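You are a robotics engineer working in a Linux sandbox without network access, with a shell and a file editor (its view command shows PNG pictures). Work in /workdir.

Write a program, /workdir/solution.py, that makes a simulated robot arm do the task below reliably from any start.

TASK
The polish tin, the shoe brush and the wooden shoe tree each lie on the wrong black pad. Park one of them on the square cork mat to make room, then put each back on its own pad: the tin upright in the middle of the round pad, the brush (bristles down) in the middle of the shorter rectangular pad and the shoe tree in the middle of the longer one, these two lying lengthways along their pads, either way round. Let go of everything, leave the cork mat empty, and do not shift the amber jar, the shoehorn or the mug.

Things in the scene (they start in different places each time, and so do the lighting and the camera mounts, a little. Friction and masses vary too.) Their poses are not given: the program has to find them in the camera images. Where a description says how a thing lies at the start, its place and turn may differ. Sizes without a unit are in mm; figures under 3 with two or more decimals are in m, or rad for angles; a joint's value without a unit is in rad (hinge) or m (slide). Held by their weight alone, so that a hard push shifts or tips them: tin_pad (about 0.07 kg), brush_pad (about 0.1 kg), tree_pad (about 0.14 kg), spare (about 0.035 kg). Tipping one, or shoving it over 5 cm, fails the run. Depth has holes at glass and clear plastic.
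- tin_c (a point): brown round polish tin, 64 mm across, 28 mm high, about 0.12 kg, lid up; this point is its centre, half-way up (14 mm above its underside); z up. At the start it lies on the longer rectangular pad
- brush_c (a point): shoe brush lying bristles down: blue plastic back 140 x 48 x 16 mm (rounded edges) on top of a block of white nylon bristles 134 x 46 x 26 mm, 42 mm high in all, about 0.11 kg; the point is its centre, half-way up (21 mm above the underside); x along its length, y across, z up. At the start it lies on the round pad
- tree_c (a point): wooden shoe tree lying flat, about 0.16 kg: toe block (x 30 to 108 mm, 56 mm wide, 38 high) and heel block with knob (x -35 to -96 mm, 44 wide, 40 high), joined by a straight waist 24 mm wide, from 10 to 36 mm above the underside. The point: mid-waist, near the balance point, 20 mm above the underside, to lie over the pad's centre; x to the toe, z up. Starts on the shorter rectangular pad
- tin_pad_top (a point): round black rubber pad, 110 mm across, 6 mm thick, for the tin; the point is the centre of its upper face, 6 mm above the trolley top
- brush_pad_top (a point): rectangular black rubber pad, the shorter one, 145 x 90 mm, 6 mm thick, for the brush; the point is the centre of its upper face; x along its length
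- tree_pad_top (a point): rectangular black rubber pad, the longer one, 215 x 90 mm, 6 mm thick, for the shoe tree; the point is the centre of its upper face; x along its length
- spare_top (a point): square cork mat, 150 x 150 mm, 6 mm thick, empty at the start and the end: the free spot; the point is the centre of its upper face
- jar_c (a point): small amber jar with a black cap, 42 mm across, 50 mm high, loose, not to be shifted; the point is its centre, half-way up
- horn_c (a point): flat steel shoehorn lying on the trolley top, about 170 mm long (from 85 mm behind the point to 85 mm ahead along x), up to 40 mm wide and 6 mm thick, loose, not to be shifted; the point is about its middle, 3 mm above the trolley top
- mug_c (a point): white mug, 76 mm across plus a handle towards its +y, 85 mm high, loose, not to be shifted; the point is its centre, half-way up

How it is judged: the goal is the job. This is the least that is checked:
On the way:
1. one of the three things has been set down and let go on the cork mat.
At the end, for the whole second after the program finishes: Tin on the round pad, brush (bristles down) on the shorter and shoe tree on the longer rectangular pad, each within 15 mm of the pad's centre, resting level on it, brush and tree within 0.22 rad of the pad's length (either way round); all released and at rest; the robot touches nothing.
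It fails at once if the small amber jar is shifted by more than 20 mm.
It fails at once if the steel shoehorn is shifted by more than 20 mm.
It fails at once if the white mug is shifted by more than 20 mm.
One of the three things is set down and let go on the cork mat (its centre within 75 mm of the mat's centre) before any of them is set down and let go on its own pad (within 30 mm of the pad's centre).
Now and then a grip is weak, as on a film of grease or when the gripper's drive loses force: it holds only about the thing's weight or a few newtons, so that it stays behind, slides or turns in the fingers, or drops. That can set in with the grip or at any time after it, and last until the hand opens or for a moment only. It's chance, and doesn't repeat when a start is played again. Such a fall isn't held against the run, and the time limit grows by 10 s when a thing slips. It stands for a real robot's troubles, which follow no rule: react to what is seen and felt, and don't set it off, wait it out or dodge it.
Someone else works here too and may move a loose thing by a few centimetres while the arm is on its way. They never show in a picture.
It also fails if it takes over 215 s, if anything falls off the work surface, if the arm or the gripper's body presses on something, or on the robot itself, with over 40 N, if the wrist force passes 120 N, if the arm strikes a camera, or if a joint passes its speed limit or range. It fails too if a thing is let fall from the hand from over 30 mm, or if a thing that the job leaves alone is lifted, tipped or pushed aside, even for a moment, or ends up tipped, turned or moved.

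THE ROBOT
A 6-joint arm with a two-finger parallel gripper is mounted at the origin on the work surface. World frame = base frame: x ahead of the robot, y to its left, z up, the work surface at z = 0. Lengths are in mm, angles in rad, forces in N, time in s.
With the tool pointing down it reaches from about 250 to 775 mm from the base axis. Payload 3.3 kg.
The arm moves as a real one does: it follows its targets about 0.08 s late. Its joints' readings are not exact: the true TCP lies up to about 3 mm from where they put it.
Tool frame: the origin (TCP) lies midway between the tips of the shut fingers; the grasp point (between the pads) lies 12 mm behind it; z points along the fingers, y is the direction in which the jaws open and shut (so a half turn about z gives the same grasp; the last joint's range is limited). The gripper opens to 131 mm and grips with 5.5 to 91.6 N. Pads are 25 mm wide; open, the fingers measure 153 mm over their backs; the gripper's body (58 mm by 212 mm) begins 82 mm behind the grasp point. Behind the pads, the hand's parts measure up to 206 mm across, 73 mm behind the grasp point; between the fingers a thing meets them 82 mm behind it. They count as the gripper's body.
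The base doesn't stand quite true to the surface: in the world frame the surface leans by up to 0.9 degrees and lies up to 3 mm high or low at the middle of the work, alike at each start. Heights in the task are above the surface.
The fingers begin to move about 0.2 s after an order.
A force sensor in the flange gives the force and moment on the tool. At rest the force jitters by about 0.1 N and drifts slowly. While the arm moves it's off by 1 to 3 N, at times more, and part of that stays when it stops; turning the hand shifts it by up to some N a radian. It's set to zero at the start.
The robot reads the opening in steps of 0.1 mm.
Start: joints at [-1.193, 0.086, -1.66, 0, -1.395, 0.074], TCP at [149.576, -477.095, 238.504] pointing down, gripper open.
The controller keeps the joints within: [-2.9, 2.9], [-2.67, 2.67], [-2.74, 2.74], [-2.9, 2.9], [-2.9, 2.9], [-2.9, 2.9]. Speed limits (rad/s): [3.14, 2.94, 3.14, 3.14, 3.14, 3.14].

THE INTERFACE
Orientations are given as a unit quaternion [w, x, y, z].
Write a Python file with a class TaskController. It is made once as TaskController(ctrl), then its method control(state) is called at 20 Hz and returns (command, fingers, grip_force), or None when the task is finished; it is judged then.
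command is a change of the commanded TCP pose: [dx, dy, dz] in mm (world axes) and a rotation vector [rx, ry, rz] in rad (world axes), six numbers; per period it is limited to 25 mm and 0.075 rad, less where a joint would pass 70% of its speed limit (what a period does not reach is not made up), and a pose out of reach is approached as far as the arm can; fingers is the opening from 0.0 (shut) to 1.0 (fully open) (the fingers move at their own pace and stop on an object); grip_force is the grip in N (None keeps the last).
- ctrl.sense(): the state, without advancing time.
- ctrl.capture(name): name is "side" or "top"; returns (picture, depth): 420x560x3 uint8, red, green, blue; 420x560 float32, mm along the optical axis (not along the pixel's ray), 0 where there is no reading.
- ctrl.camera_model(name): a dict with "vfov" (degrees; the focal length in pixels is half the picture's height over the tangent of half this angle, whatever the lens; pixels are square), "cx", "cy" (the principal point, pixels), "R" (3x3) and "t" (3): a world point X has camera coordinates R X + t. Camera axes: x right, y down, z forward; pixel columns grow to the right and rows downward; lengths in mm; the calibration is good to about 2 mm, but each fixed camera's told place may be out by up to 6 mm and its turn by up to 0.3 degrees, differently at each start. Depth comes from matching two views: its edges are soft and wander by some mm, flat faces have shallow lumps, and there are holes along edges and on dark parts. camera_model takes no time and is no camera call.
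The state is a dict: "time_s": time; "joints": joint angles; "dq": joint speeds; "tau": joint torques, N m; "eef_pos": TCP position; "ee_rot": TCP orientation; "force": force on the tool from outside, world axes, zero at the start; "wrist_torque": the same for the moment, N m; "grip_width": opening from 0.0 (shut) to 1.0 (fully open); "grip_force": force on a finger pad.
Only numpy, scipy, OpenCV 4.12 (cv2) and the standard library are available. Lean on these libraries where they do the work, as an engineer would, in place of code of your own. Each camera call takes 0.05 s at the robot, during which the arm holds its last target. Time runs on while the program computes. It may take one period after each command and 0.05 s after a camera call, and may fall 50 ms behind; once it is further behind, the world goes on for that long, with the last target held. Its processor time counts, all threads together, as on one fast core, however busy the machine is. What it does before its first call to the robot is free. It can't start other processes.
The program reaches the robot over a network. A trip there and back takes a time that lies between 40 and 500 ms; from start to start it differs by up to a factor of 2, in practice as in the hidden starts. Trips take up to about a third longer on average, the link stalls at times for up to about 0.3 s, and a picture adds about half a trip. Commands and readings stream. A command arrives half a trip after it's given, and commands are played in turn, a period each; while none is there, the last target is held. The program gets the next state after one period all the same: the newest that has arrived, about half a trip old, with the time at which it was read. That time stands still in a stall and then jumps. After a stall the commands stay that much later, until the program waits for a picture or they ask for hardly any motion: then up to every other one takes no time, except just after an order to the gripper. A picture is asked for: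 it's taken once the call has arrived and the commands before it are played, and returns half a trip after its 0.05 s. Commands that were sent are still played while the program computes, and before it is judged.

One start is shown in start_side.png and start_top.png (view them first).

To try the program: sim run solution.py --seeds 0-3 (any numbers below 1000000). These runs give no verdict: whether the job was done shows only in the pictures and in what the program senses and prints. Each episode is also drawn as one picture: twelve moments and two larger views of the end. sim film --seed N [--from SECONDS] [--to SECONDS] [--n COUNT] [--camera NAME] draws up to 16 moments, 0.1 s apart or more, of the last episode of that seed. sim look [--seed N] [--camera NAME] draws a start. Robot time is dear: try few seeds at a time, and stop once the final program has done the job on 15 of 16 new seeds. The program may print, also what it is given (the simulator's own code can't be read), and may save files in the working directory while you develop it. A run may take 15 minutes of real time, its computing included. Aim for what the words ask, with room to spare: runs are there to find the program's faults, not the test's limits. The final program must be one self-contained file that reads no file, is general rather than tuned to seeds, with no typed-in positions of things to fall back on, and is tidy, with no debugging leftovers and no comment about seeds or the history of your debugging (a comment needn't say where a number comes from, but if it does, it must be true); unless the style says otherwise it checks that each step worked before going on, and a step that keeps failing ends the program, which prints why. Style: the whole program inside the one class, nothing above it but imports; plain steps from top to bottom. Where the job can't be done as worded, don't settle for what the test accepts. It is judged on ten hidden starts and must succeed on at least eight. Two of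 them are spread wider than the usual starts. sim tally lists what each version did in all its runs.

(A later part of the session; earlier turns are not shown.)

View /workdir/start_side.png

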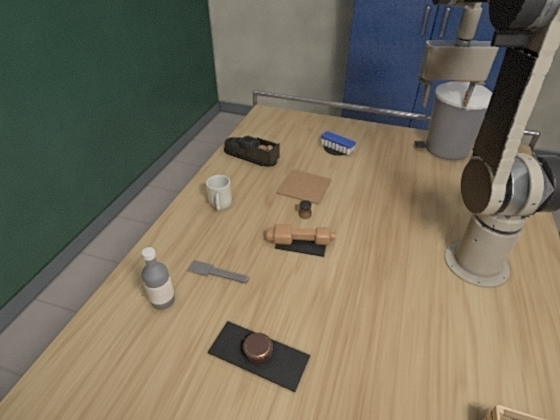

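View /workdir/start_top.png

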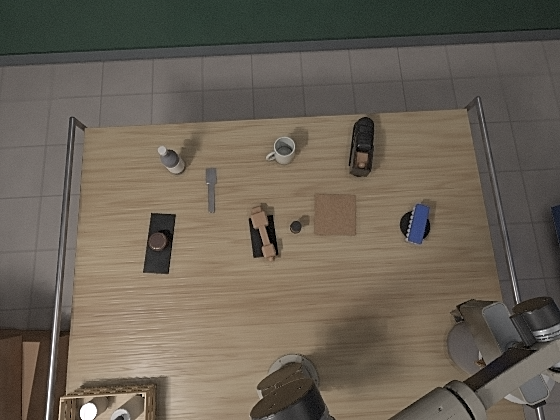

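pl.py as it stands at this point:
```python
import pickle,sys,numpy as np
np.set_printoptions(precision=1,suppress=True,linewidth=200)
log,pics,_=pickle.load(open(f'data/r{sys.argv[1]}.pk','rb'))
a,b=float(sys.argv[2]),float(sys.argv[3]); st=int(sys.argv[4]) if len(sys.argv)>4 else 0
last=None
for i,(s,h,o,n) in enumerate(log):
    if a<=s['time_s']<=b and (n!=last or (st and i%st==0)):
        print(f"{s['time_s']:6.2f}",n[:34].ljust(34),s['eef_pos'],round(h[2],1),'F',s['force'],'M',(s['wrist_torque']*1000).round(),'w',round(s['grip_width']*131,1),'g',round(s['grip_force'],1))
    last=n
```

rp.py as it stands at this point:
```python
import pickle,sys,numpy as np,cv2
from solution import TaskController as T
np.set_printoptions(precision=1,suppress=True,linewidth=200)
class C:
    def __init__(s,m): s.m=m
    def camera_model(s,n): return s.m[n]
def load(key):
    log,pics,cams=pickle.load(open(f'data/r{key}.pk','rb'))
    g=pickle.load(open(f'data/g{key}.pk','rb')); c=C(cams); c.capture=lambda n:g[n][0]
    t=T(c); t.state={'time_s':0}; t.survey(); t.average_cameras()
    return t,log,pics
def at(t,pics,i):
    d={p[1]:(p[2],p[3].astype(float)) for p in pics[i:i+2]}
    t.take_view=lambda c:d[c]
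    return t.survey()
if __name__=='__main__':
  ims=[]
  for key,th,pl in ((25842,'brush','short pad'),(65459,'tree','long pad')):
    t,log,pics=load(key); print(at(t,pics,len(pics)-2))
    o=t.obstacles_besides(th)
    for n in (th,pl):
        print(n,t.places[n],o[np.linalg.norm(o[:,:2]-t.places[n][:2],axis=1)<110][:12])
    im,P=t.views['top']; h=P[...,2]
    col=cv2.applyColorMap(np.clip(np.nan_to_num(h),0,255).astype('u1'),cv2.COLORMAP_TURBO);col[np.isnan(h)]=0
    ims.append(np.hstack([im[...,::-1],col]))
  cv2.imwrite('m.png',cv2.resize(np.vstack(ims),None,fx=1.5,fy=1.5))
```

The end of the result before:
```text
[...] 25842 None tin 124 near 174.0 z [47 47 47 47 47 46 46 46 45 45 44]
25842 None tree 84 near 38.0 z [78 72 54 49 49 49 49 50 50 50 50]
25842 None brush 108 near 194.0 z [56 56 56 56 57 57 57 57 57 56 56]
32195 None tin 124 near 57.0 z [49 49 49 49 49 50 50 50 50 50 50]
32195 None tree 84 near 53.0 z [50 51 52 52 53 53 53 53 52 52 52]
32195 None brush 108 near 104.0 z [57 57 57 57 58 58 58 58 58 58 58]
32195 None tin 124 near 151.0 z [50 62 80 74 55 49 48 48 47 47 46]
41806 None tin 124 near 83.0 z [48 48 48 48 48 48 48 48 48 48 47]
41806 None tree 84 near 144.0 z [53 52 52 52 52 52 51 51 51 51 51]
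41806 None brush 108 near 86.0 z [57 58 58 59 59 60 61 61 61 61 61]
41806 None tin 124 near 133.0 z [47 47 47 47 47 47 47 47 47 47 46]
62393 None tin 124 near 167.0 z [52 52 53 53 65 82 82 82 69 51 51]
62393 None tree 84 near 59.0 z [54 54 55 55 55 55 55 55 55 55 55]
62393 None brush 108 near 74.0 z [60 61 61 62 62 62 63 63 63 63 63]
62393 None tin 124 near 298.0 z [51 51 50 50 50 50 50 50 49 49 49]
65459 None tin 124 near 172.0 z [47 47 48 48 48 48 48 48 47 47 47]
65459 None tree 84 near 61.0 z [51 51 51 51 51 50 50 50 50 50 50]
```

```bash
cd /workdir; cat solution.py devtail.py > dev.py; sim run dev.py --seeds 4,5,8-13 2>&1 | grep -v drawn
```

```text
seed 4: ran (104.55 s, 2.61 s of it while the program computed)
  peaks (forces smoothed over 0.04 s; joint_speed as a share of its limit): {'wrist_N': 49.82, 'joint_speed': 0.29}
  printed:
    key 25842
          survey None bias [0. 0.] {}
          down dz 1.5 w 62.3
          survey None bias [-3.4 -2. ] {'tin': [249.2, 450.1, -0.0]}
    [ 28.4 s] tin 1.7 mm, 0.00 rad off the cork mat
          down dz -1.3 w 23.9
          survey None bias [-3.4 -1.2] {'tree': [-152.0, -176.7, -5.9]}
    [ 52.6 s] tree 1.8 mm, 0.01 rad off the long pad
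          down dz 0.3 w 47.8
          survey None bias [-3.4 -0. ] {'brush': [117.9, -559.7, 0.1]}
    [ 79.2 s] brush 2.1 mm, 0.02 rad off the short pad
          down dz 5.7 w 62.4
          survey None bias [-3.4 -0.1] {'tin': [-207.3, 287.3, -0.0]}
    [102.9 s] tin 4.4 mm, 0.00 rad off the round pad
    [102.9 s] done: tree 1.5 mm, 0.02 rad off the long pad; brush 2.5 mm, 0.02 rad off the short pad; tin 4.4 mm, 0.00 rad off the round pad
seed 5: ran (104.8 s, 2.23 s of it while the program computed)
  peaks (forces smoothed over 0.04 s; joint_speed as a share of its limit): {'wrist_N': 47.04, 'joint_speed': 0.29}
  printed:
    key 65459
          survey None bias [0. 0.] {}
          down dz 0.3 w 62.4
          survey None bias [-0.5 -2.5] {'tin': [-133.8, 337.7, 0.0]}
    [ 26.5 s] tin 4.0 mm, 0.00 rad off the cork mat
          down dz -1.7 w 23.9
          survey None bias [-0.5  0.6] {'tree': [68.4, 240.7, 0.1]}
    [ 51.4 s] tree 2.8 mm, 0.01 rad off the long pad
          down dz 1.3 w 47.8
          survey None bias [-0.5  1. ] {'brush': [-107.9, -740.8, 2.9]}
    [ 80.2 s] brush 3.7 mm, 0.00 rad off the short pad
          down dz 0.7 w 62.4
          survey None bias [-0.8 -0.4] {'tin': [134.6, 167.4, -0.0]}
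    [103.1 s] tin 3.0 mm, 0.00 rad off the round pad
    [103.1 s] done: tree 2.5 mm, 0.00 rad off the long pad; brush 3.5 mm, 0.01 rad off the short pad; tin 3.0 mm, 0.00 rad off the round pad
seed 8: ran (103.51 s, 2.56 s of it while the program computed)
  peaks (forces smoothed over 0.04 s; joint_speed as a share of its limit): {'wrist_N': 53.98, 'joint_speed': 0.3}; upsets: ['spare was moved 16 mm at 17.8 s']
  printed:
    key 52397
          survey None bias [0. 0.] {}
          down dz 1.7 w 62.4
          survey None bias [ 1.7 -0.1] {'tin': [-58.6, 831.3, 0.0], 'cork mat': [9.1, 10.1, -0.0]}
    [ 28.2 s] tin 13.8 mm, 0.00 rad off the cork mat
          down dz -1.3 w 23.9
          survey None bias [1.7 0.1] {'tree': [-152.1, -678.8, -0.0]}
    [ 55.4 s] tree 1.2 mm, 0.02 rad off the long pad
          down dz 1.0 w 47.8
          survey None bias [ 1.6 -0.6] {'brush': [131.1, 369.6, 3.0]}
    [ 78.9 s] brush 0.6 mm, 0.01 rad off the short pad
          down dz 0.9 w 62.4
          survey None bias [ 1.6 -0.2] {'tin': [86.9, -521.5, 0.0]}
    [101.8 s] tin 3.4 mm, 0.00 rad off the round pad
    [101.8 s] done: tree 1.4 mm, 0.02 rad off the long pad; brush 1.5 mm, 0.00 rad off the short pad; tin 3.4 mm, 0.00 rad off the round pad
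seed 9: ran (102.36 s, 2.41 s of it while the program computed)
  peaks (forces smoothed over 0.04 s; joint_speed as a share of its limit): {'wrist_N': 47.65, 'joint_speed': 0.27}; upsets: ['spare was moved 22 mm at 15.6 s']
  printed:
    key 37742
          survey None bias [0. 0.] {}
          down dz 2.3 w 62.3
          survey None bias [ 3. -2.] {'tin': [-58.6, -571.0, -0.0], 'cork mat': [-19.0, -11.3, -0.0]}
    [ 25.9 s] tin 23.2 mm, 0.00 rad off the cork mat
          down dz -2.4 w 23.9
          survey None bias [ 3.  -0.6] {'tree': [-136.8, 422.9, 6.1]}
    [ 49.7 s] tree 6.3 mm, 0.00 rad off the long pad
          down dz 0.7 w 47.8
          survey None bias [3.9 3.7] {'brush': [56.3, -549.0, -3.1]}
    [ 75.4 s] brush 2.2 mm, 0.00 rad off the short pad
          down dz -0.7 w 62.3
          survey None bias [3.9 3.1] {'tin': [137.4, 709.3, -0.1]}
    [100.8 s] tin 2.5 mm, 0.00 rad off the round pad
    [100.8 s] done: tree 5.9 mm, 0.00 rad off the long pad; brush 2.0 mm, 0.00 rad off the short pad; tin 2.5 mm, 0.00 rad off the round pad
seed 10: ran (111.22 s, 2.35 s of it while the program computed)
  peaks (forces smoothed over 0.04 s; joint_speed as a share of its limit): {'wrist_N': 47.21, 'joint_speed': 0.29}
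  printed:
    key 13864
          survey None bias [0. 0.] {}
          down dz 0.3 w 62.3
          survey None bias [ 0.  -5.3] {'tin': [108.8, 237.2, -0.0]}
    [ 24.6 s] tin 5.1 mm, 0.00 rad off the cork mat
    [ 35.4 s] the tree has slipped
          survey None bias [ 0.  -1.9] {'tree': [-1.3, 2.8, 0.0]}
    [ 40.0 s] tree 748.6 mm, 0.15 rad off the long pad
          down dz 2.2 w 23.9
          survey None bias [ 0.  -1.9] {'tree': [29.4, -746.4, 0.2]}
    [ 65.5 s] tree 1.6 mm, 0.01 rad off the long pad
          down dz -8.2 w 47.7
          survey None bias [-0.3 -0.8] {'brush': [-98.3, 234.2, 0.2]}
    [ 87.3 s] brush 4.7 mm, 0.00 rad off the short pad
          down dz -1.3 w 62.3
          survey None bias [0.2 2.4] {'tin': [-37.5, 270.5, -0.0]}
    [109.7 s] tin 1.8 mm, 0.00 rad off the round pad
    [109.7 s] done: tree 1.6 mm, 0.02 rad off the long pad; brush 5.0 mm, 0.02 rad off the short pad; tin 1.8 mm, 0.00 rad off the round pad
seed 11: ran (98.84 s, 2.23 s of it while the program computed)
  peaks (forces smoothed over 0.04 s; joint_speed as a share of its limit): {'wrist_N': 50.06, 'joint_speed': 0.3}
  printed:
    key 6810
          survey None bias [0. 0.] {}
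          down dz 0.8 w 62.4
          survey None bias [-6.  -1.6] {'tin': [71.7, 257.2, -0.0]}
    [ 23.9 s] tin 3.9 mm, 0.00 rad off the cork mat
          down dz -1.1 w 24.0
          survey None bias [-6.   0.9] {'tree': [-33.9, 270.2, 5.9]}
    [ 47.6 s] tree 1.5 mm, 0.01 rad off the long pad
          down dz -0.4 w 47.8
          survey None bias [-6.   0.9] {'brush': [-19.6, 152.6, -0.2]}
    [ 69.8 s] brush 2.7 mm, 0.01 rad off the short pad
          down dz 0.7 w 62.4
          survey None bias [-6.   0.4] {'tin': [-21.7, -691.4, 0.0]}
    [ 97.3 s] tin 5.0 mm, 0.00 rad off the round pad
    [ 97.3 s] done: tree 1.1 mm, 0.01 rad off the long pad; brush 4.7 mm, 0.01 rad off the short pad; tin 5.0 mm, 0.00 rad off the round pad
seed 12: ran (110.09 s, 3.12 s of it while the program computed)
  peaks (forces smoothed over 0.04 s; joint_speed as a share of its limit): {'wrist_N': 50.43, 'joint_speed': 0.3}
  printed:
    key 51590
          survey None bias [0. 0.] {}
          down dz 0.5 w 62.4
          survey None bias [-0.9 -1.3] {'tin': [-28.3, -259.3, -0.0]}
    [ 24.6 s] tin 6.6 mm, 0.00 rad off the cork mat
          down dz -0.5 w 23.9
          survey None bias [-0.9  2.6] {'tree': [90.8, -294.5, -5.7]}
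    [ 48.3 s] tree 0.9 mm, 0.01 rad off the long pad
    [ 58.8 s] the brush has slipped
          survey None bias [-1.1  3.1] {}
    [ 63.5 s] brush 718.3 mm, 0.34 rad off the short pad
          down dz -1.0 w 47.8
          survey None bias [-1.1  3.1] {'brush': [62.6, 719.3, 0.3]}
    [ 87.5 s] brush 3.7 mm, 0.01 rad off the short pad
          down dz 0.6 w 62.4
          survey None bias [-0.4  5.6] {'tin': [-136.1, -175.0, -0.0], 'cork mat': [2.4, 0.7, -0.0]}
    [108.5 s] tin 2.9 mm, 0.00 rad off the round pad
    [108.5 s] done: tree 0.6 mm, 0.00 rad off the long pad; brush 3.7 mm, 0.00 rad off the short pad; tin 2.9 mm, 0.00 rad off the round pad
seed 13: ran (109.65 s, 2.25 s of it while the program computed)
  peaks (forces smoothed over 0.04 s; joint_speed as a share of its limit): {'wrist_N': 49.27, 'joint_speed': 0.29}; upsets: ['spare was moved 32 mm at 5.2 s']
  printed:
    key 23250
          survey None bias [0. 0.] {}
          down dz 3.2 w 62.4
          survey None bias [3.9 0.2] {'tin': [90.9, -486.7, 0.0], 'cork mat': [-19.5, -27.4, -0.0]}
    [ 30.6 s] tin 35.9 mm, 0.00 rad off the cork mat
          down dz -0.3 w 23.9
          survey None bias [3.9 2.3] {'tree': [-62.2, 325.4, 5.9]}
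    [ 57.8 s] tree 2.7 mm, 0.01 rad off the long pad
          down dz -0.5 w 48.1
          survey None bias [4.2 3.5] {'brush': [-33.2, 389.2, -0.2]}
    [ 84.4 s] brush 2.5 mm, 0.01 rad off the short pad
          down dz -0.1 w 62.4
          survey None bias [4.2 4.1] {'tin': [2.4, -229.9, 0.0]}
    [108.0 s] tin 0.9 mm, 0.00 rad off the round pad
    [108.0 s] done: tree 2.3 mm, 0.01 rad off the long pad; brush 2.6 mm, 0.02 rad off the short pad; tin 0.9 mm, 0.00 rad off the round pad
8 run
```

```bash
cd /workdir; python3 pl.py 13864 33.5 37 4; echo; python3 pl.py 13864 74 83.5 6; echo; python3 pl.py 62393 39 51 10;  python3 pl.py 51590 57 59.5 3
cat > rp3.py <<'E'
from rp import *
import glob
rows=[]
for fn in sorted(glob.glob('data/r*.pk'))[:12]:
    key=int(fn[6:-3]); t,log,pics=load(key)
    for i in range(0,len(pics),4): at(t,pics,i)
    row=[]
    for th,pl in t.MOVES[1:]:
        p=t.places[pl]; u,v=np.meshgrid(np.arange(-120,120,.8) if th=='tree' else np.arange(-85,85,.8),np.arange(-60,60,.8))
        X=p[0]+u*np.cos(p[2])-v*np.sin(p[2]);Y=p[1]+u*np.sin(p[2])+v*np.cos(p[2])
        M=t.to_map('top',t.views['top'][0],t.HEIGHT[th]+4)
        im=np.clip(cv2.remap(M,((Y+700)/2.5).astype('f4'),((X-120)/2.5).astype('f4'),cv2.INTER_CUBIC)*1.6,0,255).astype('u1')[...,::-1].copy()
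        im[abs(t.outline_distance(th,np.dstack([u,v]),(0,0,0)))<.4]=(0,255,0); row.append(im)
    print(key,(t.places['tin']-t.places['round pad'])[:2],t.places['tin'][:2])
    rows.append(np.hstack(row))
cv2.imwrite('m.png',np.hstack([np.vstack(rows[:6]),np.vstack(rows[6:])]))
E
python3 rp3.py
```

View /workdir/m.png

```text
 33.61 pick_up/set_fingers                [410.4 327.7  15.6] 15.4 F [ 0.2 -1.5  0.6] M [28. 24. 40.] w 84.1 g 0.0
 33.81 pick_up/set_fingers                [410.4 327.7  15.6] 15.4 F [ 0.2 -1.5  0.5] M [ 9. 18. 39.] w 84.1 g 0.0
 33.99 pick_up/set_fingers                [410.4 327.7  15.6] 15.4 F [ 0.2 -1.6  0.4] M [15. 18. 43.] w 83.7 g 0.0
 34.21 pick_up/set_fingers                [410.3 327.8  15.6] 15.4 F [ 0.3 -1.4  0.6] M [17. 27. 43.] w 41.5 g 0.0
 34.39 pick_up/set_fingers                [410.3 327.9  15.6] 15.4 F [ 0.4 -2.   1. ] M [-62.  -5.  56.] w 23.9 g 25.0
 34.61 pick_up/set_fingers                [410.3 327.9  15.6] 15.4 F [ 0.5 -1.5  0.9] M [24. 18. 49.] w 23.9 g 10.2
 34.65 carry/follow                       [410.3 327.9  15.6] 16.4 F [ 0.6 -1.8  0.9] M [12. 12. 53.] w 23.9 g 10.2
 34.79 carry/follow                       [410.3 327.9  15.6] 27.1 F [ 0.6 -1.6  0.9] M [11. 19. 55.] w 23.9 g 10.2
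 35.02 carry/follow                       [410.3 327.9  15.6] 42.7 F [ 0.6 -1.5  0.7] M [18.  4. 53.] w 23.9 g 10.2
 35.21 carry/follow                       [408.3 326.1  24.2] 50.5 F [-0.2 -2.7 -1.1] M [60. 66. 62.] w 23.9 g 10.2
 35.40 carry/hold                         [410.3 327.9  42.7] 50.5 F [ 0.7 -1.5  0.2] M [42. 12. 52.] w 15.4 g 0.0
 35.61 carry/hold                         [411.1 328.6  52.1] 50.5 F [ 1.  -2.  -0.5] M [-1. 60. 72.] w 0.5 g 0.0
 35.79 carry/hold                         [411.  328.5  52.1] 50.5 F [ 0.9 -1.5 -0.2] M [30. 32. 70.] w 0.5 g 0.0
 36.01 carry/hold                         [411.  328.5  52.1] 50.5 F [ 0.7 -1.7 -0.1] M [33. 33. 75.] w 0.5 g 0.0
 36.10 open_and_rise/move_to/follow       [411.  328.5  52.1] 50.9 F [ 1.  -1.6 -0.3] M [30. 34. 53.] w 0.5 g 0.0
 36.17 open_and_rise/move_to/follow       [411.  328.5  52.1] 57.4 F [ 1.  -1.6  0.2] M [28. 34. 51.] w 0.5 g 0.0
 36.40 open_and_rise/move_to/follow       [410.7 328.3  51.4] 90.5 F [ 0.9 -1.7 -0.1] M [24. 40. 51.] w 0.5 g 0.0
 36.59 open_and_rise/move_to/follow       [408.  325.8  53.7] 125.6 F [ 0.9 -2.1 -2.5] M [ 8. 49. 50.] w 0.5 g 0.0
 36.79 open_and_rise/move_to/follow       [409.2 326.8  87.6] 139.5 F [ 0.8 -2.3 -0.5] M [ 54. -11.  48.] w 0.5 g 0.0
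 36.86 step_aside_and_look/swing_to/follo [409.6 327.2 100.3] 139.5 F [ 0.2 -1.6 -0.5] M [40.  1. 59.] w 0.5 g 0.0
 36.99 step_aside_and_look/swing_to/follo [409.7 327.4 123.6] 141.9 F [ 0.2 -1.7 -0. ] M [28. 10. 34.] w 0.5 g 0.0

 74.17 pick_up/set_fingers                [503.1  92.6  24.5] 24.3 F [ 0.4 -1.1 -0. ] M [36. -1. 46.] w 47.8 g 25.0
 74.37 carry/follow                       [503.1  92.6  24.5] 25.2 F [ 0.3 -1.2 -0.1] M [43. -1. 35.] w 47.8 g 25.0
 74.43 carry/follow                       [503.1  92.6  24.5] 31.7 F [ 0.1 -0.9 -0. ] M [18. -7. 42.] w 47.8 g 25.0
 74.78 carry/follow                       [503.2  92.6  24.7] 53.9 F [ 0.5 -1.  -1.9] M [ 21. -11.  51.] w 47.8 g 25.0
 75.07 carry/follow                       [502.8  92.5  46.6] 57.6 F [ 0.8 -0.9 -1.3] M [26. -4. 51.] w 47.8 g 25.0
 75.34 carry/follow                       [504.   92.9  59. ] 57.6 F [ 0.3 -1.2 -1. ] M [ 32. -12.  35.] w 47.8 g 25.0
 75.68 carry/follow                       [503.6  94.2  59. ] 57.8 F [ 0.7 -2.4 -1.1] M [-127.  -25.   33.] w 47.8 g 25.0
 75.96 carry/follow                       [486.7 129.8  58.1] 58.0 F [-0.  -1.6 -1.4] M [38. 50. 35.] w 47.8 g 25.0
 76.27 carry/follow                       [466.5 175.6  58.5] 58.2 F [ 0.3 -1.  -0.7] M [22. 18. 47.] w 47.8 g 25.0
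 76.57 carry/follow                       [446.9 219.5  58.6] 58.4 F [-0.1 -0.8 -1.3] M [36. -0. 46.] w 47.8 g 25.0
 76.86 carry/follow                       [428.2 262.4  59.8] 58.5 F [ 1.  -1.3 -0.4] M [20. 24. 37.] w 47.8 g 25.0
 77.17 carry/follow                       [409.5 309.5  59.9] 58.5 F [-0.5 -1.2 -1.4] M [70. 58. 76.] w 47.8 g 25.0
 77.48 carry/follow                       [404.5 322.5  59. ] 57.5 F [ 0.5 -1.6 -1. ] M [11. 20. 54.] w 47.8 g 25.0
 77.75 set_down/set_down/hold             [404.4 322.4  58.6] 57.5 F [ 0.3 -1.5 -1.1] M [19. 16. 51.] w 47.8 g 25.0
 77.96 set_down/set_down/feel_down/move_t [404.1 322.2  57.9] 56.9 F [ 0.5 -1.8 -1. ] M [25. 11. 45.] w 47.8 g 25.0
 78.08 set_down/set_down/feel_down/move_t [404.1 322.2  57.9] 55.7 F [ 0.4 -1.6 -1. ] M [21. 14. 45.] w 47.8 g 25.0
 78.38 set_down/set_down/feel_down/move_t [404.6 322.4  57.6] 52.1 F [ 0.5 -1.3 -0.9] M [18. 22. 42.] w 47.8 g 25.0
 78.67 set_down/set_down/feel_down/move_t [406.2 323.3  54.8] 48.5 F [-0.  -1.4 -1.1] M [29. 23. 47.] w 47.8 g 25.0
 78.98 set_down/set_down/feel_down/move_t [405.4 322.6  50.3] 44.9 F [ 0.5 -1.1 -1.3] M [17. 39. 69.] w 47.8 g 25.0
 79.28 set_down/set_down/feel_down/move_t [405.1 322.3  46.5] 41.3 F [ 0.6 -1.6 -1. ] M [20. 28. 51.] w 47.8 g 25.0
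 79.57 set_down/set_down/feel_down/move_t [405.1 322.3  43. ] 37.7 F [ 0.5 -1.3 -1.1] M [22. 25. 49.] w 47.8 g 25.0
 79.88 set_down/set_down/feel_down/move_t [405.  322.2  39.3] 34.1 F [ 0.3 -0.8 -1.2] M [23. 20. 49.] w 47.8 g 25.0
 80.16 set_down/set_down/feel_down/move_t [405.  322.2  35.9] 30.5 F [ 0.3 -1.5 -0.6] M [23. 37. 41.] w 47.8 g 25.0
 80.46 set_down/set_down/feel_down/move_t [405.1 322.2  32.3] 26.9 F [ 0.6 -2.1 -0.6] M [ 6. 25. 50.] w 47.8 g 25.0
 80.76 set_down/set_down/feel_down/move_t [405.  322.2  28.7] 23.3 F [ 0.6 -1.3 -0.6] M [12. 33. 57.] w 47.8 g 25.0
 81.04 set_down/set_down/feel_down/move_t [405.  322.2  25.3] 19.7 F [ 0.1 -1.3 -1.2] M [21. 21. 38.] w 47.8 g 25.0
 81.38 set_down/set_down/feel_down/move_t [405.3 322.3  21.5] 16.1 F [ 1.  -1.7  2.6] M [-46.  40.  52.] w 47.8 g 25.0
 81.67 set_down/set_down/feel_down/move_t [405.3 322.2  17.9] 15.5 F [ 0.3 -0.6  2.2] M [111.  -3.  38.] w 47.7 g 25.0
 81.76 set_down/set_down/feel_down/hold   [405.3 322.3  16.8] 15.5 F [-0.2 -1.1  2.2] M [170.  -2.  53.] w 47.7 g 25.0
 81.97 set_down/set_down/feel_down        [405.3 322.2  16.3] 16.3 F [-2.3 -1.9 18. ] M [-31. 535.  36.] w 47.7 g 25.0
 82.03 set_down/set_down/feel_down/hold   [405.3 322.2  16.3] 16.3 F [-2.5 -1.9 18.1] M [-44. 552.  26.] w 47.7 g 25.0
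 82.27 set_down/set_down/feel_down/hold   [405.3 322.3  16.3] 16.3 F [-2.4 -1.9 17.9] M [-33. 545.  35.] w 47.7 g 25.0
 82.33 open_and_rise/set_fingers          [405.3 322.2  16.3] 16.3 F [-2.5 -1.7 17.9] M [-15. 544.  32.] w 47.7 g 25.0
 82.58 open_and_rise/set_fingers          [405.3 322.3  16.3] 16.3 F [-2.8 -1.8 18. ] M [-42. 550.  28.] w 47.7 g 25.0
 82.83 open_and_rise/set_fingers          [405.1 322.1  16.1] 16.3 F [-1.1 -2.9 -1.4] M [-122.  138.   53.] w 50.3 g 0.0
 83.03 open_and_rise/move_to/follow       [405.  322.   16.1] 16.8 F [ 0.3 -1.1  0.5] M [23. 20. 46.] w 72.9 g 0.0
 83.18 open_and_rise/move_to/follow       [405. 322.  16.] 30.0 F [ 0.3 -1.4  0.4] M [25. 17. 40.] w 73.6 g 0.0
 83.48 open_and_rise/move_to/follow       [403.8 320.9  17.3] 82.3 F [ 0.3 -0.6 -1.6] M [ 56. -20.  47.] w 73.7 g 0.0

 39.11 pick_up/set_fingers                [ 437.6 -103.1   20.6] 20.4 F [-0.2  1.2  0.3] M [-23.   2.   4.] w 84.1 g 0.0
 39.62 pick_up/set_fingers                [ 437.6 -103.1   20.6] 20.4 F [-0.3  2.1  2.5] M [245.  31.  27.] w 23.9 g 24.9
 39.85 carry/follow                       [ 437.6 -103.1   20.6] 21.4 F [-0.1  1.   0.8] M [  2. -20.  -9.] w 23.9 g 25.0
 40.17 carry/follow                       [ 437.7 -103.1   20.6] 39.3 F [-0.3  1.2  0.8] M [ 10. -19. -13.] w 23.9 g 25.0
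 40.67 carry/follow                       [ 436.5 -102.9   37.7] 54.4 F [ 0.2  1.5 -1.7] M [-7.  4. -9.] w 23.9 g 25.0
 41.17 carry/follow                       [ 438.5 -103.2   55.9] 54.5 F [-0.1  0.9 -2.4] M [-3. 18.  5.] w 23.9 g 25.0
 41.67 carry/follow                       [ 438.  -130.3   55.4] 54.7 F [-0.2  0.8 -2. ] M [ 6.  2. -1.] w 23.9 g 25.0
 42.17 carry/follow                       [ 438.7 -215.2   55.4] 54.9 F [ 0.5  2.3 -2.4] M [-19.  18. -16.] w 23.9 g 25.0
 42.67 carry/follow                       [ 441.3 -293.6   55.6] 54.9 F [-0.6 -0.4 -2.6] M [-15.  19. -17.] w 23.9 g 25.0
 43.16 carry/follow                       [ 443.7 -327.2   55. ] 53.9 F [-0.6  1.3 -2.1] M [-12.   6.  -3.] w 23.9 g 25.0
 43.67 set_down/set_down/hold             [ 443.9 -326.9   55. ] 53.9 F [-0.3  1.3 -2.3] M [-1.  9. -7.] w 23.9 g 25.0
 43.80 set_down/set_down/feel_down/move_t [ 444.1 -326.5   55. ] 53.3 F [-0.3  1.6 -2.1] M [-20.  14. -12.] w 23.9 g 25.0
 44.17 set_down/set_down/feel_down/move_t [ 444.2 -326.2   54.6] 49.7 F [-0.2  1.3 -2.5] M [-2. 16. -3.] w 23.9 g 25.0
 44.67 set_down/set_down/feel_down/move_t [ 444.4 -326.3   51.1] 43.7 F [-0.4  1.8 -2.3] M [-18.  10.  -6.] w 23.9 g 25.0
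 45.17 set_down/set_down/feel_down/move_t [ 444.3 -326.2   44.5] 37.7 F [-0.4  1.4 -1.9] M [-8. 12. -7.] w 23.9 g 25.0
 45.67 set_down/set_down/feel_down/move_t [ 444.3 -326.2   38.6] 31.7 F [-0.2  0.9 -2.1] M [-4. 18. -2.] w 23.9 g 25.0
 46.17 set_down/set_down/feel_down/move_t [ 444.3 -326.2   32.5] 25.7 F [-0.1  1.3 -1.7] M [-21.   8. -20.] w 23.9 g 25.0
 46.66 set_down/set_down/feel_down/move_t [ 444.3 -326.2   26.7] 19.7 F [-0.3  1.6 -2.3] M [-16.  13.  -1.] w 23.9 g 25.0
 47.17 set_down/set_down/feel_down/move_t [ 444.4 -326.2   20.9] 13.7 F [-1.2  3.8  2.2] M [578.  89.   3.] w 23.9 g 25.0
 47.64 set_down/set_down/feel_down/move_t [ 444.4 -326.2   15. ] 11.9 F [-0.7  2.5  2.4] M [319.  43.  -3.] w 23.9 g 25.0
 47.77 set_down/set_down/feel_down/hold   [ 444.4 -326.2   13.3] 11.9 F [-0.6  2.4  2.5] M [267.  31. -19.] w 23.9 g 25.0
 47.96 set_down/set_down/feel_down        [ 444.4 -326.2   13.1] 13.1 F [-3.7  6.4 24.2] M [1064.  718.  -21.] w 23.8 g 25.0
 47.99 set_down/set_down/feel_down/hold   [ 444.4 -326.2   13.1] 13.1 F [-3.7  6.4 24.4] M [1060.  724.  -15.] w 23.8 g 25.0
 48.15 set_down/set_down/feel_down/hold   [ 444.4 -326.2   13.1] 13.1 F [-3.7  6.2 24.4] M [1059.  717.  -16.] w 23.8 g 25.0
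 48.32 open_and_rise/set_fingers          [ 444.4 -326.2   13.1] 13.1 F [-3.8  6.5 24.3] M [1080.  722.  -36.] w 23.8 g 25.0
 48.62 open_and_rise/set_fingers          [ 444.4 -326.2   13.2] 13.1 F [-4.   6.6 24.3] M [1060.  721.  -15.] w 23.8 g 25.0
 49.11 open_and_rise/move_to/follow       [ 444.2 -326.1   12.8] 13.6 F [-0.2  1.9  0. ] M [-12.  15.  -1.] w 48.9 g 0.0
 49.17 open_and_rise/move_to/follow       [ 444.2 -326.1   12.9] 15.6 F [-0.1  1.9  0.3] M [-24.   9.  10.] w 49.6 g 0.0
 49.63 open_and_rise/move_to/follow       [ 444.2 -326.1   12.9] 96.0 F [ 0.4  1.3 -0.7] M [-63. -39.  -5.] w 49.8 g 0.0
 50.12 step_aside_and_look/swing_to/follo [ 443.1 -325.4   85.8] 144.0 F [-0.5  1.3 -1. ] M [ 3. -8. -7.] w 49.8 g 0.0
 50.16 step_aside_and_look/swing_to/follo [ 443.1 -325.4   93. ] 144.2 F [ 0.5  0.9 -1.4] M [ -7.  -2. -10.] w 49.8 g 0.0
 50.67 step_aside_and_look/swing_to/follo [ 444.2 -326.1  144.8] 175.6 F [-0.3  0.8 -1.3] M [ 0.  4. -1.] w 49.8 g 0.0
 57.01 pick_up/set_fingers                [ 365.3 -332.8   28.6] 28.4 F [-0.2 -0.3  0.6] M [ 21. -28.  -0.] w 108.0 g 0.0
 57.15 pick_up/set_fingers                [ 365.3 -332.8   28.6] 28.4 F [-0.3 -0.1  0.5] M [ 15. -37.  -3.] w 108.0 g 0.0
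 57.30 pick_up/set_fingers                [ 365.3 -332.8   28.6] 28.4 F [-0.3 -0.2  0.3] M [ 30. -19.   2.] w 108.0 g 0.0
 57.43 pick_up/set_fingers                [ 365.3 -332.8   28.6] 28.4 F [-0.3 -0.3  0.4] M [28. -6. 10.] w 105.3 g 0.0
 57.59 pick_up/set_fingers                [ 365.3 -332.8   28.6] 28.4 F [-0.4 -0.4  0.2] M [ 13. -24. -10.] w 73.2 g 0.0
 57.75 pick_up/set_fingers                [ 365.3 -332.8   28.6] 28.4 F [-0.7 -1.4  1.6] M [-173.   99.   10.] w 47.8 g 25.0
 57.88 pick_up/set_fingers                [ 365.3 -332.7   28.6] 28.4 F [-0.1 -0.6  1.2] M [-58.   9.   6.] w 47.9 g 10.5
 58.06 carry/follow                       [ 365.3 -332.7   28.6] 29.4 F [-0.  -0.5  0.6] M [-35. -32.   4.] w 47.9 g 3.3
 58.19 carry/follow                       [ 365.3 -332.7   28.6] 40.0 F [ 0.  -0.6  0.7] M [-19. -23. -10.] w 47.9 g 3.3
 58.33 carry/follow                       [ 365.3 -332.7   28.6] 51.6 F [ 0.  -0.8  0.8] M [-12.  -9.  -1.] w 47.9 g 3.3
 58.49 carry/follow                       [ 365.4 -332.8   29.1] 62.2 F [ 0.3 -0.7 -0.9] M [-100.  -55.    2.] w 47.9 g 3.3
 58.65 carry/follow                       [ 363.5 -331.3   39.6] 63.1 F [-1.2 -1.  -1.1] M [ 47.  32. -21.] w 47.9 g 3.3
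 58.80 carry/hold                         [ 365.5 -332.6   54.1] 63.1 F [ 0.1 -0.4 -0.9] M [-2.  6.  4.] w 26.0 g 0.0
 58.96 carry/hold                         [ 366.2 -333.2   64.2] 63.1 F [-0.1 -0.9  0.7] M [  5.   1. -20.] w 0.9 g 0.0
 59.11 carry/hold                         [ 366.2 -333.2   64.6] 63.1 F [-0.4 -0.4 -0.3] M [ 29.   7. -28.] w 0.5 g 0.0
 59.26 carry/hold                         [ 366.1 -333.1   64.6] 63.1 F [-0.2 -0.7 -0. ] M [ 33.  -3. -18.] w 0.5 g 0.0
 59.41 carry/hold                         [ 366.1 -333.1   64.6] 63.1 F [-0.2 -0.6 -0.2] M [ 22.  -6. -15.] w 0.5 g 0.0
 59.50 open_and_rise/move_to/follow       [ 366.1 -333.1   64.6] 63.6 F [-0.1 -0.4 -0.1] M [ 38.   0. -17.] w 0.5 g 0.0
12477 [ 0.4 -4. ] [ 459.4 -353.3]
13864 [1.8 0.1] [509.6  90. ]
17024 [ 0.8 -2.9] [ 384.8 -451.6]
17895 [-0.4 -2.7] [ 443.  -496.9]
23250 [0.8 0.1] [ 576.4 -343.4]
25842 [0.4 4.4] [406.6 429. ]
32195 [-4.2  3.2] [565.3 372.5]
37742 [-0.4  2.4] [555.8 301.6]
41806 [2.2 3.2] [646.8 203.7]
51590 [-0.2 -2.9] [ 359.8 -333. ]
52397 [ 3.3 -0.8] [ 488.6 -196.8]
62393 [1.  3.2] [676.9 248.9]
```

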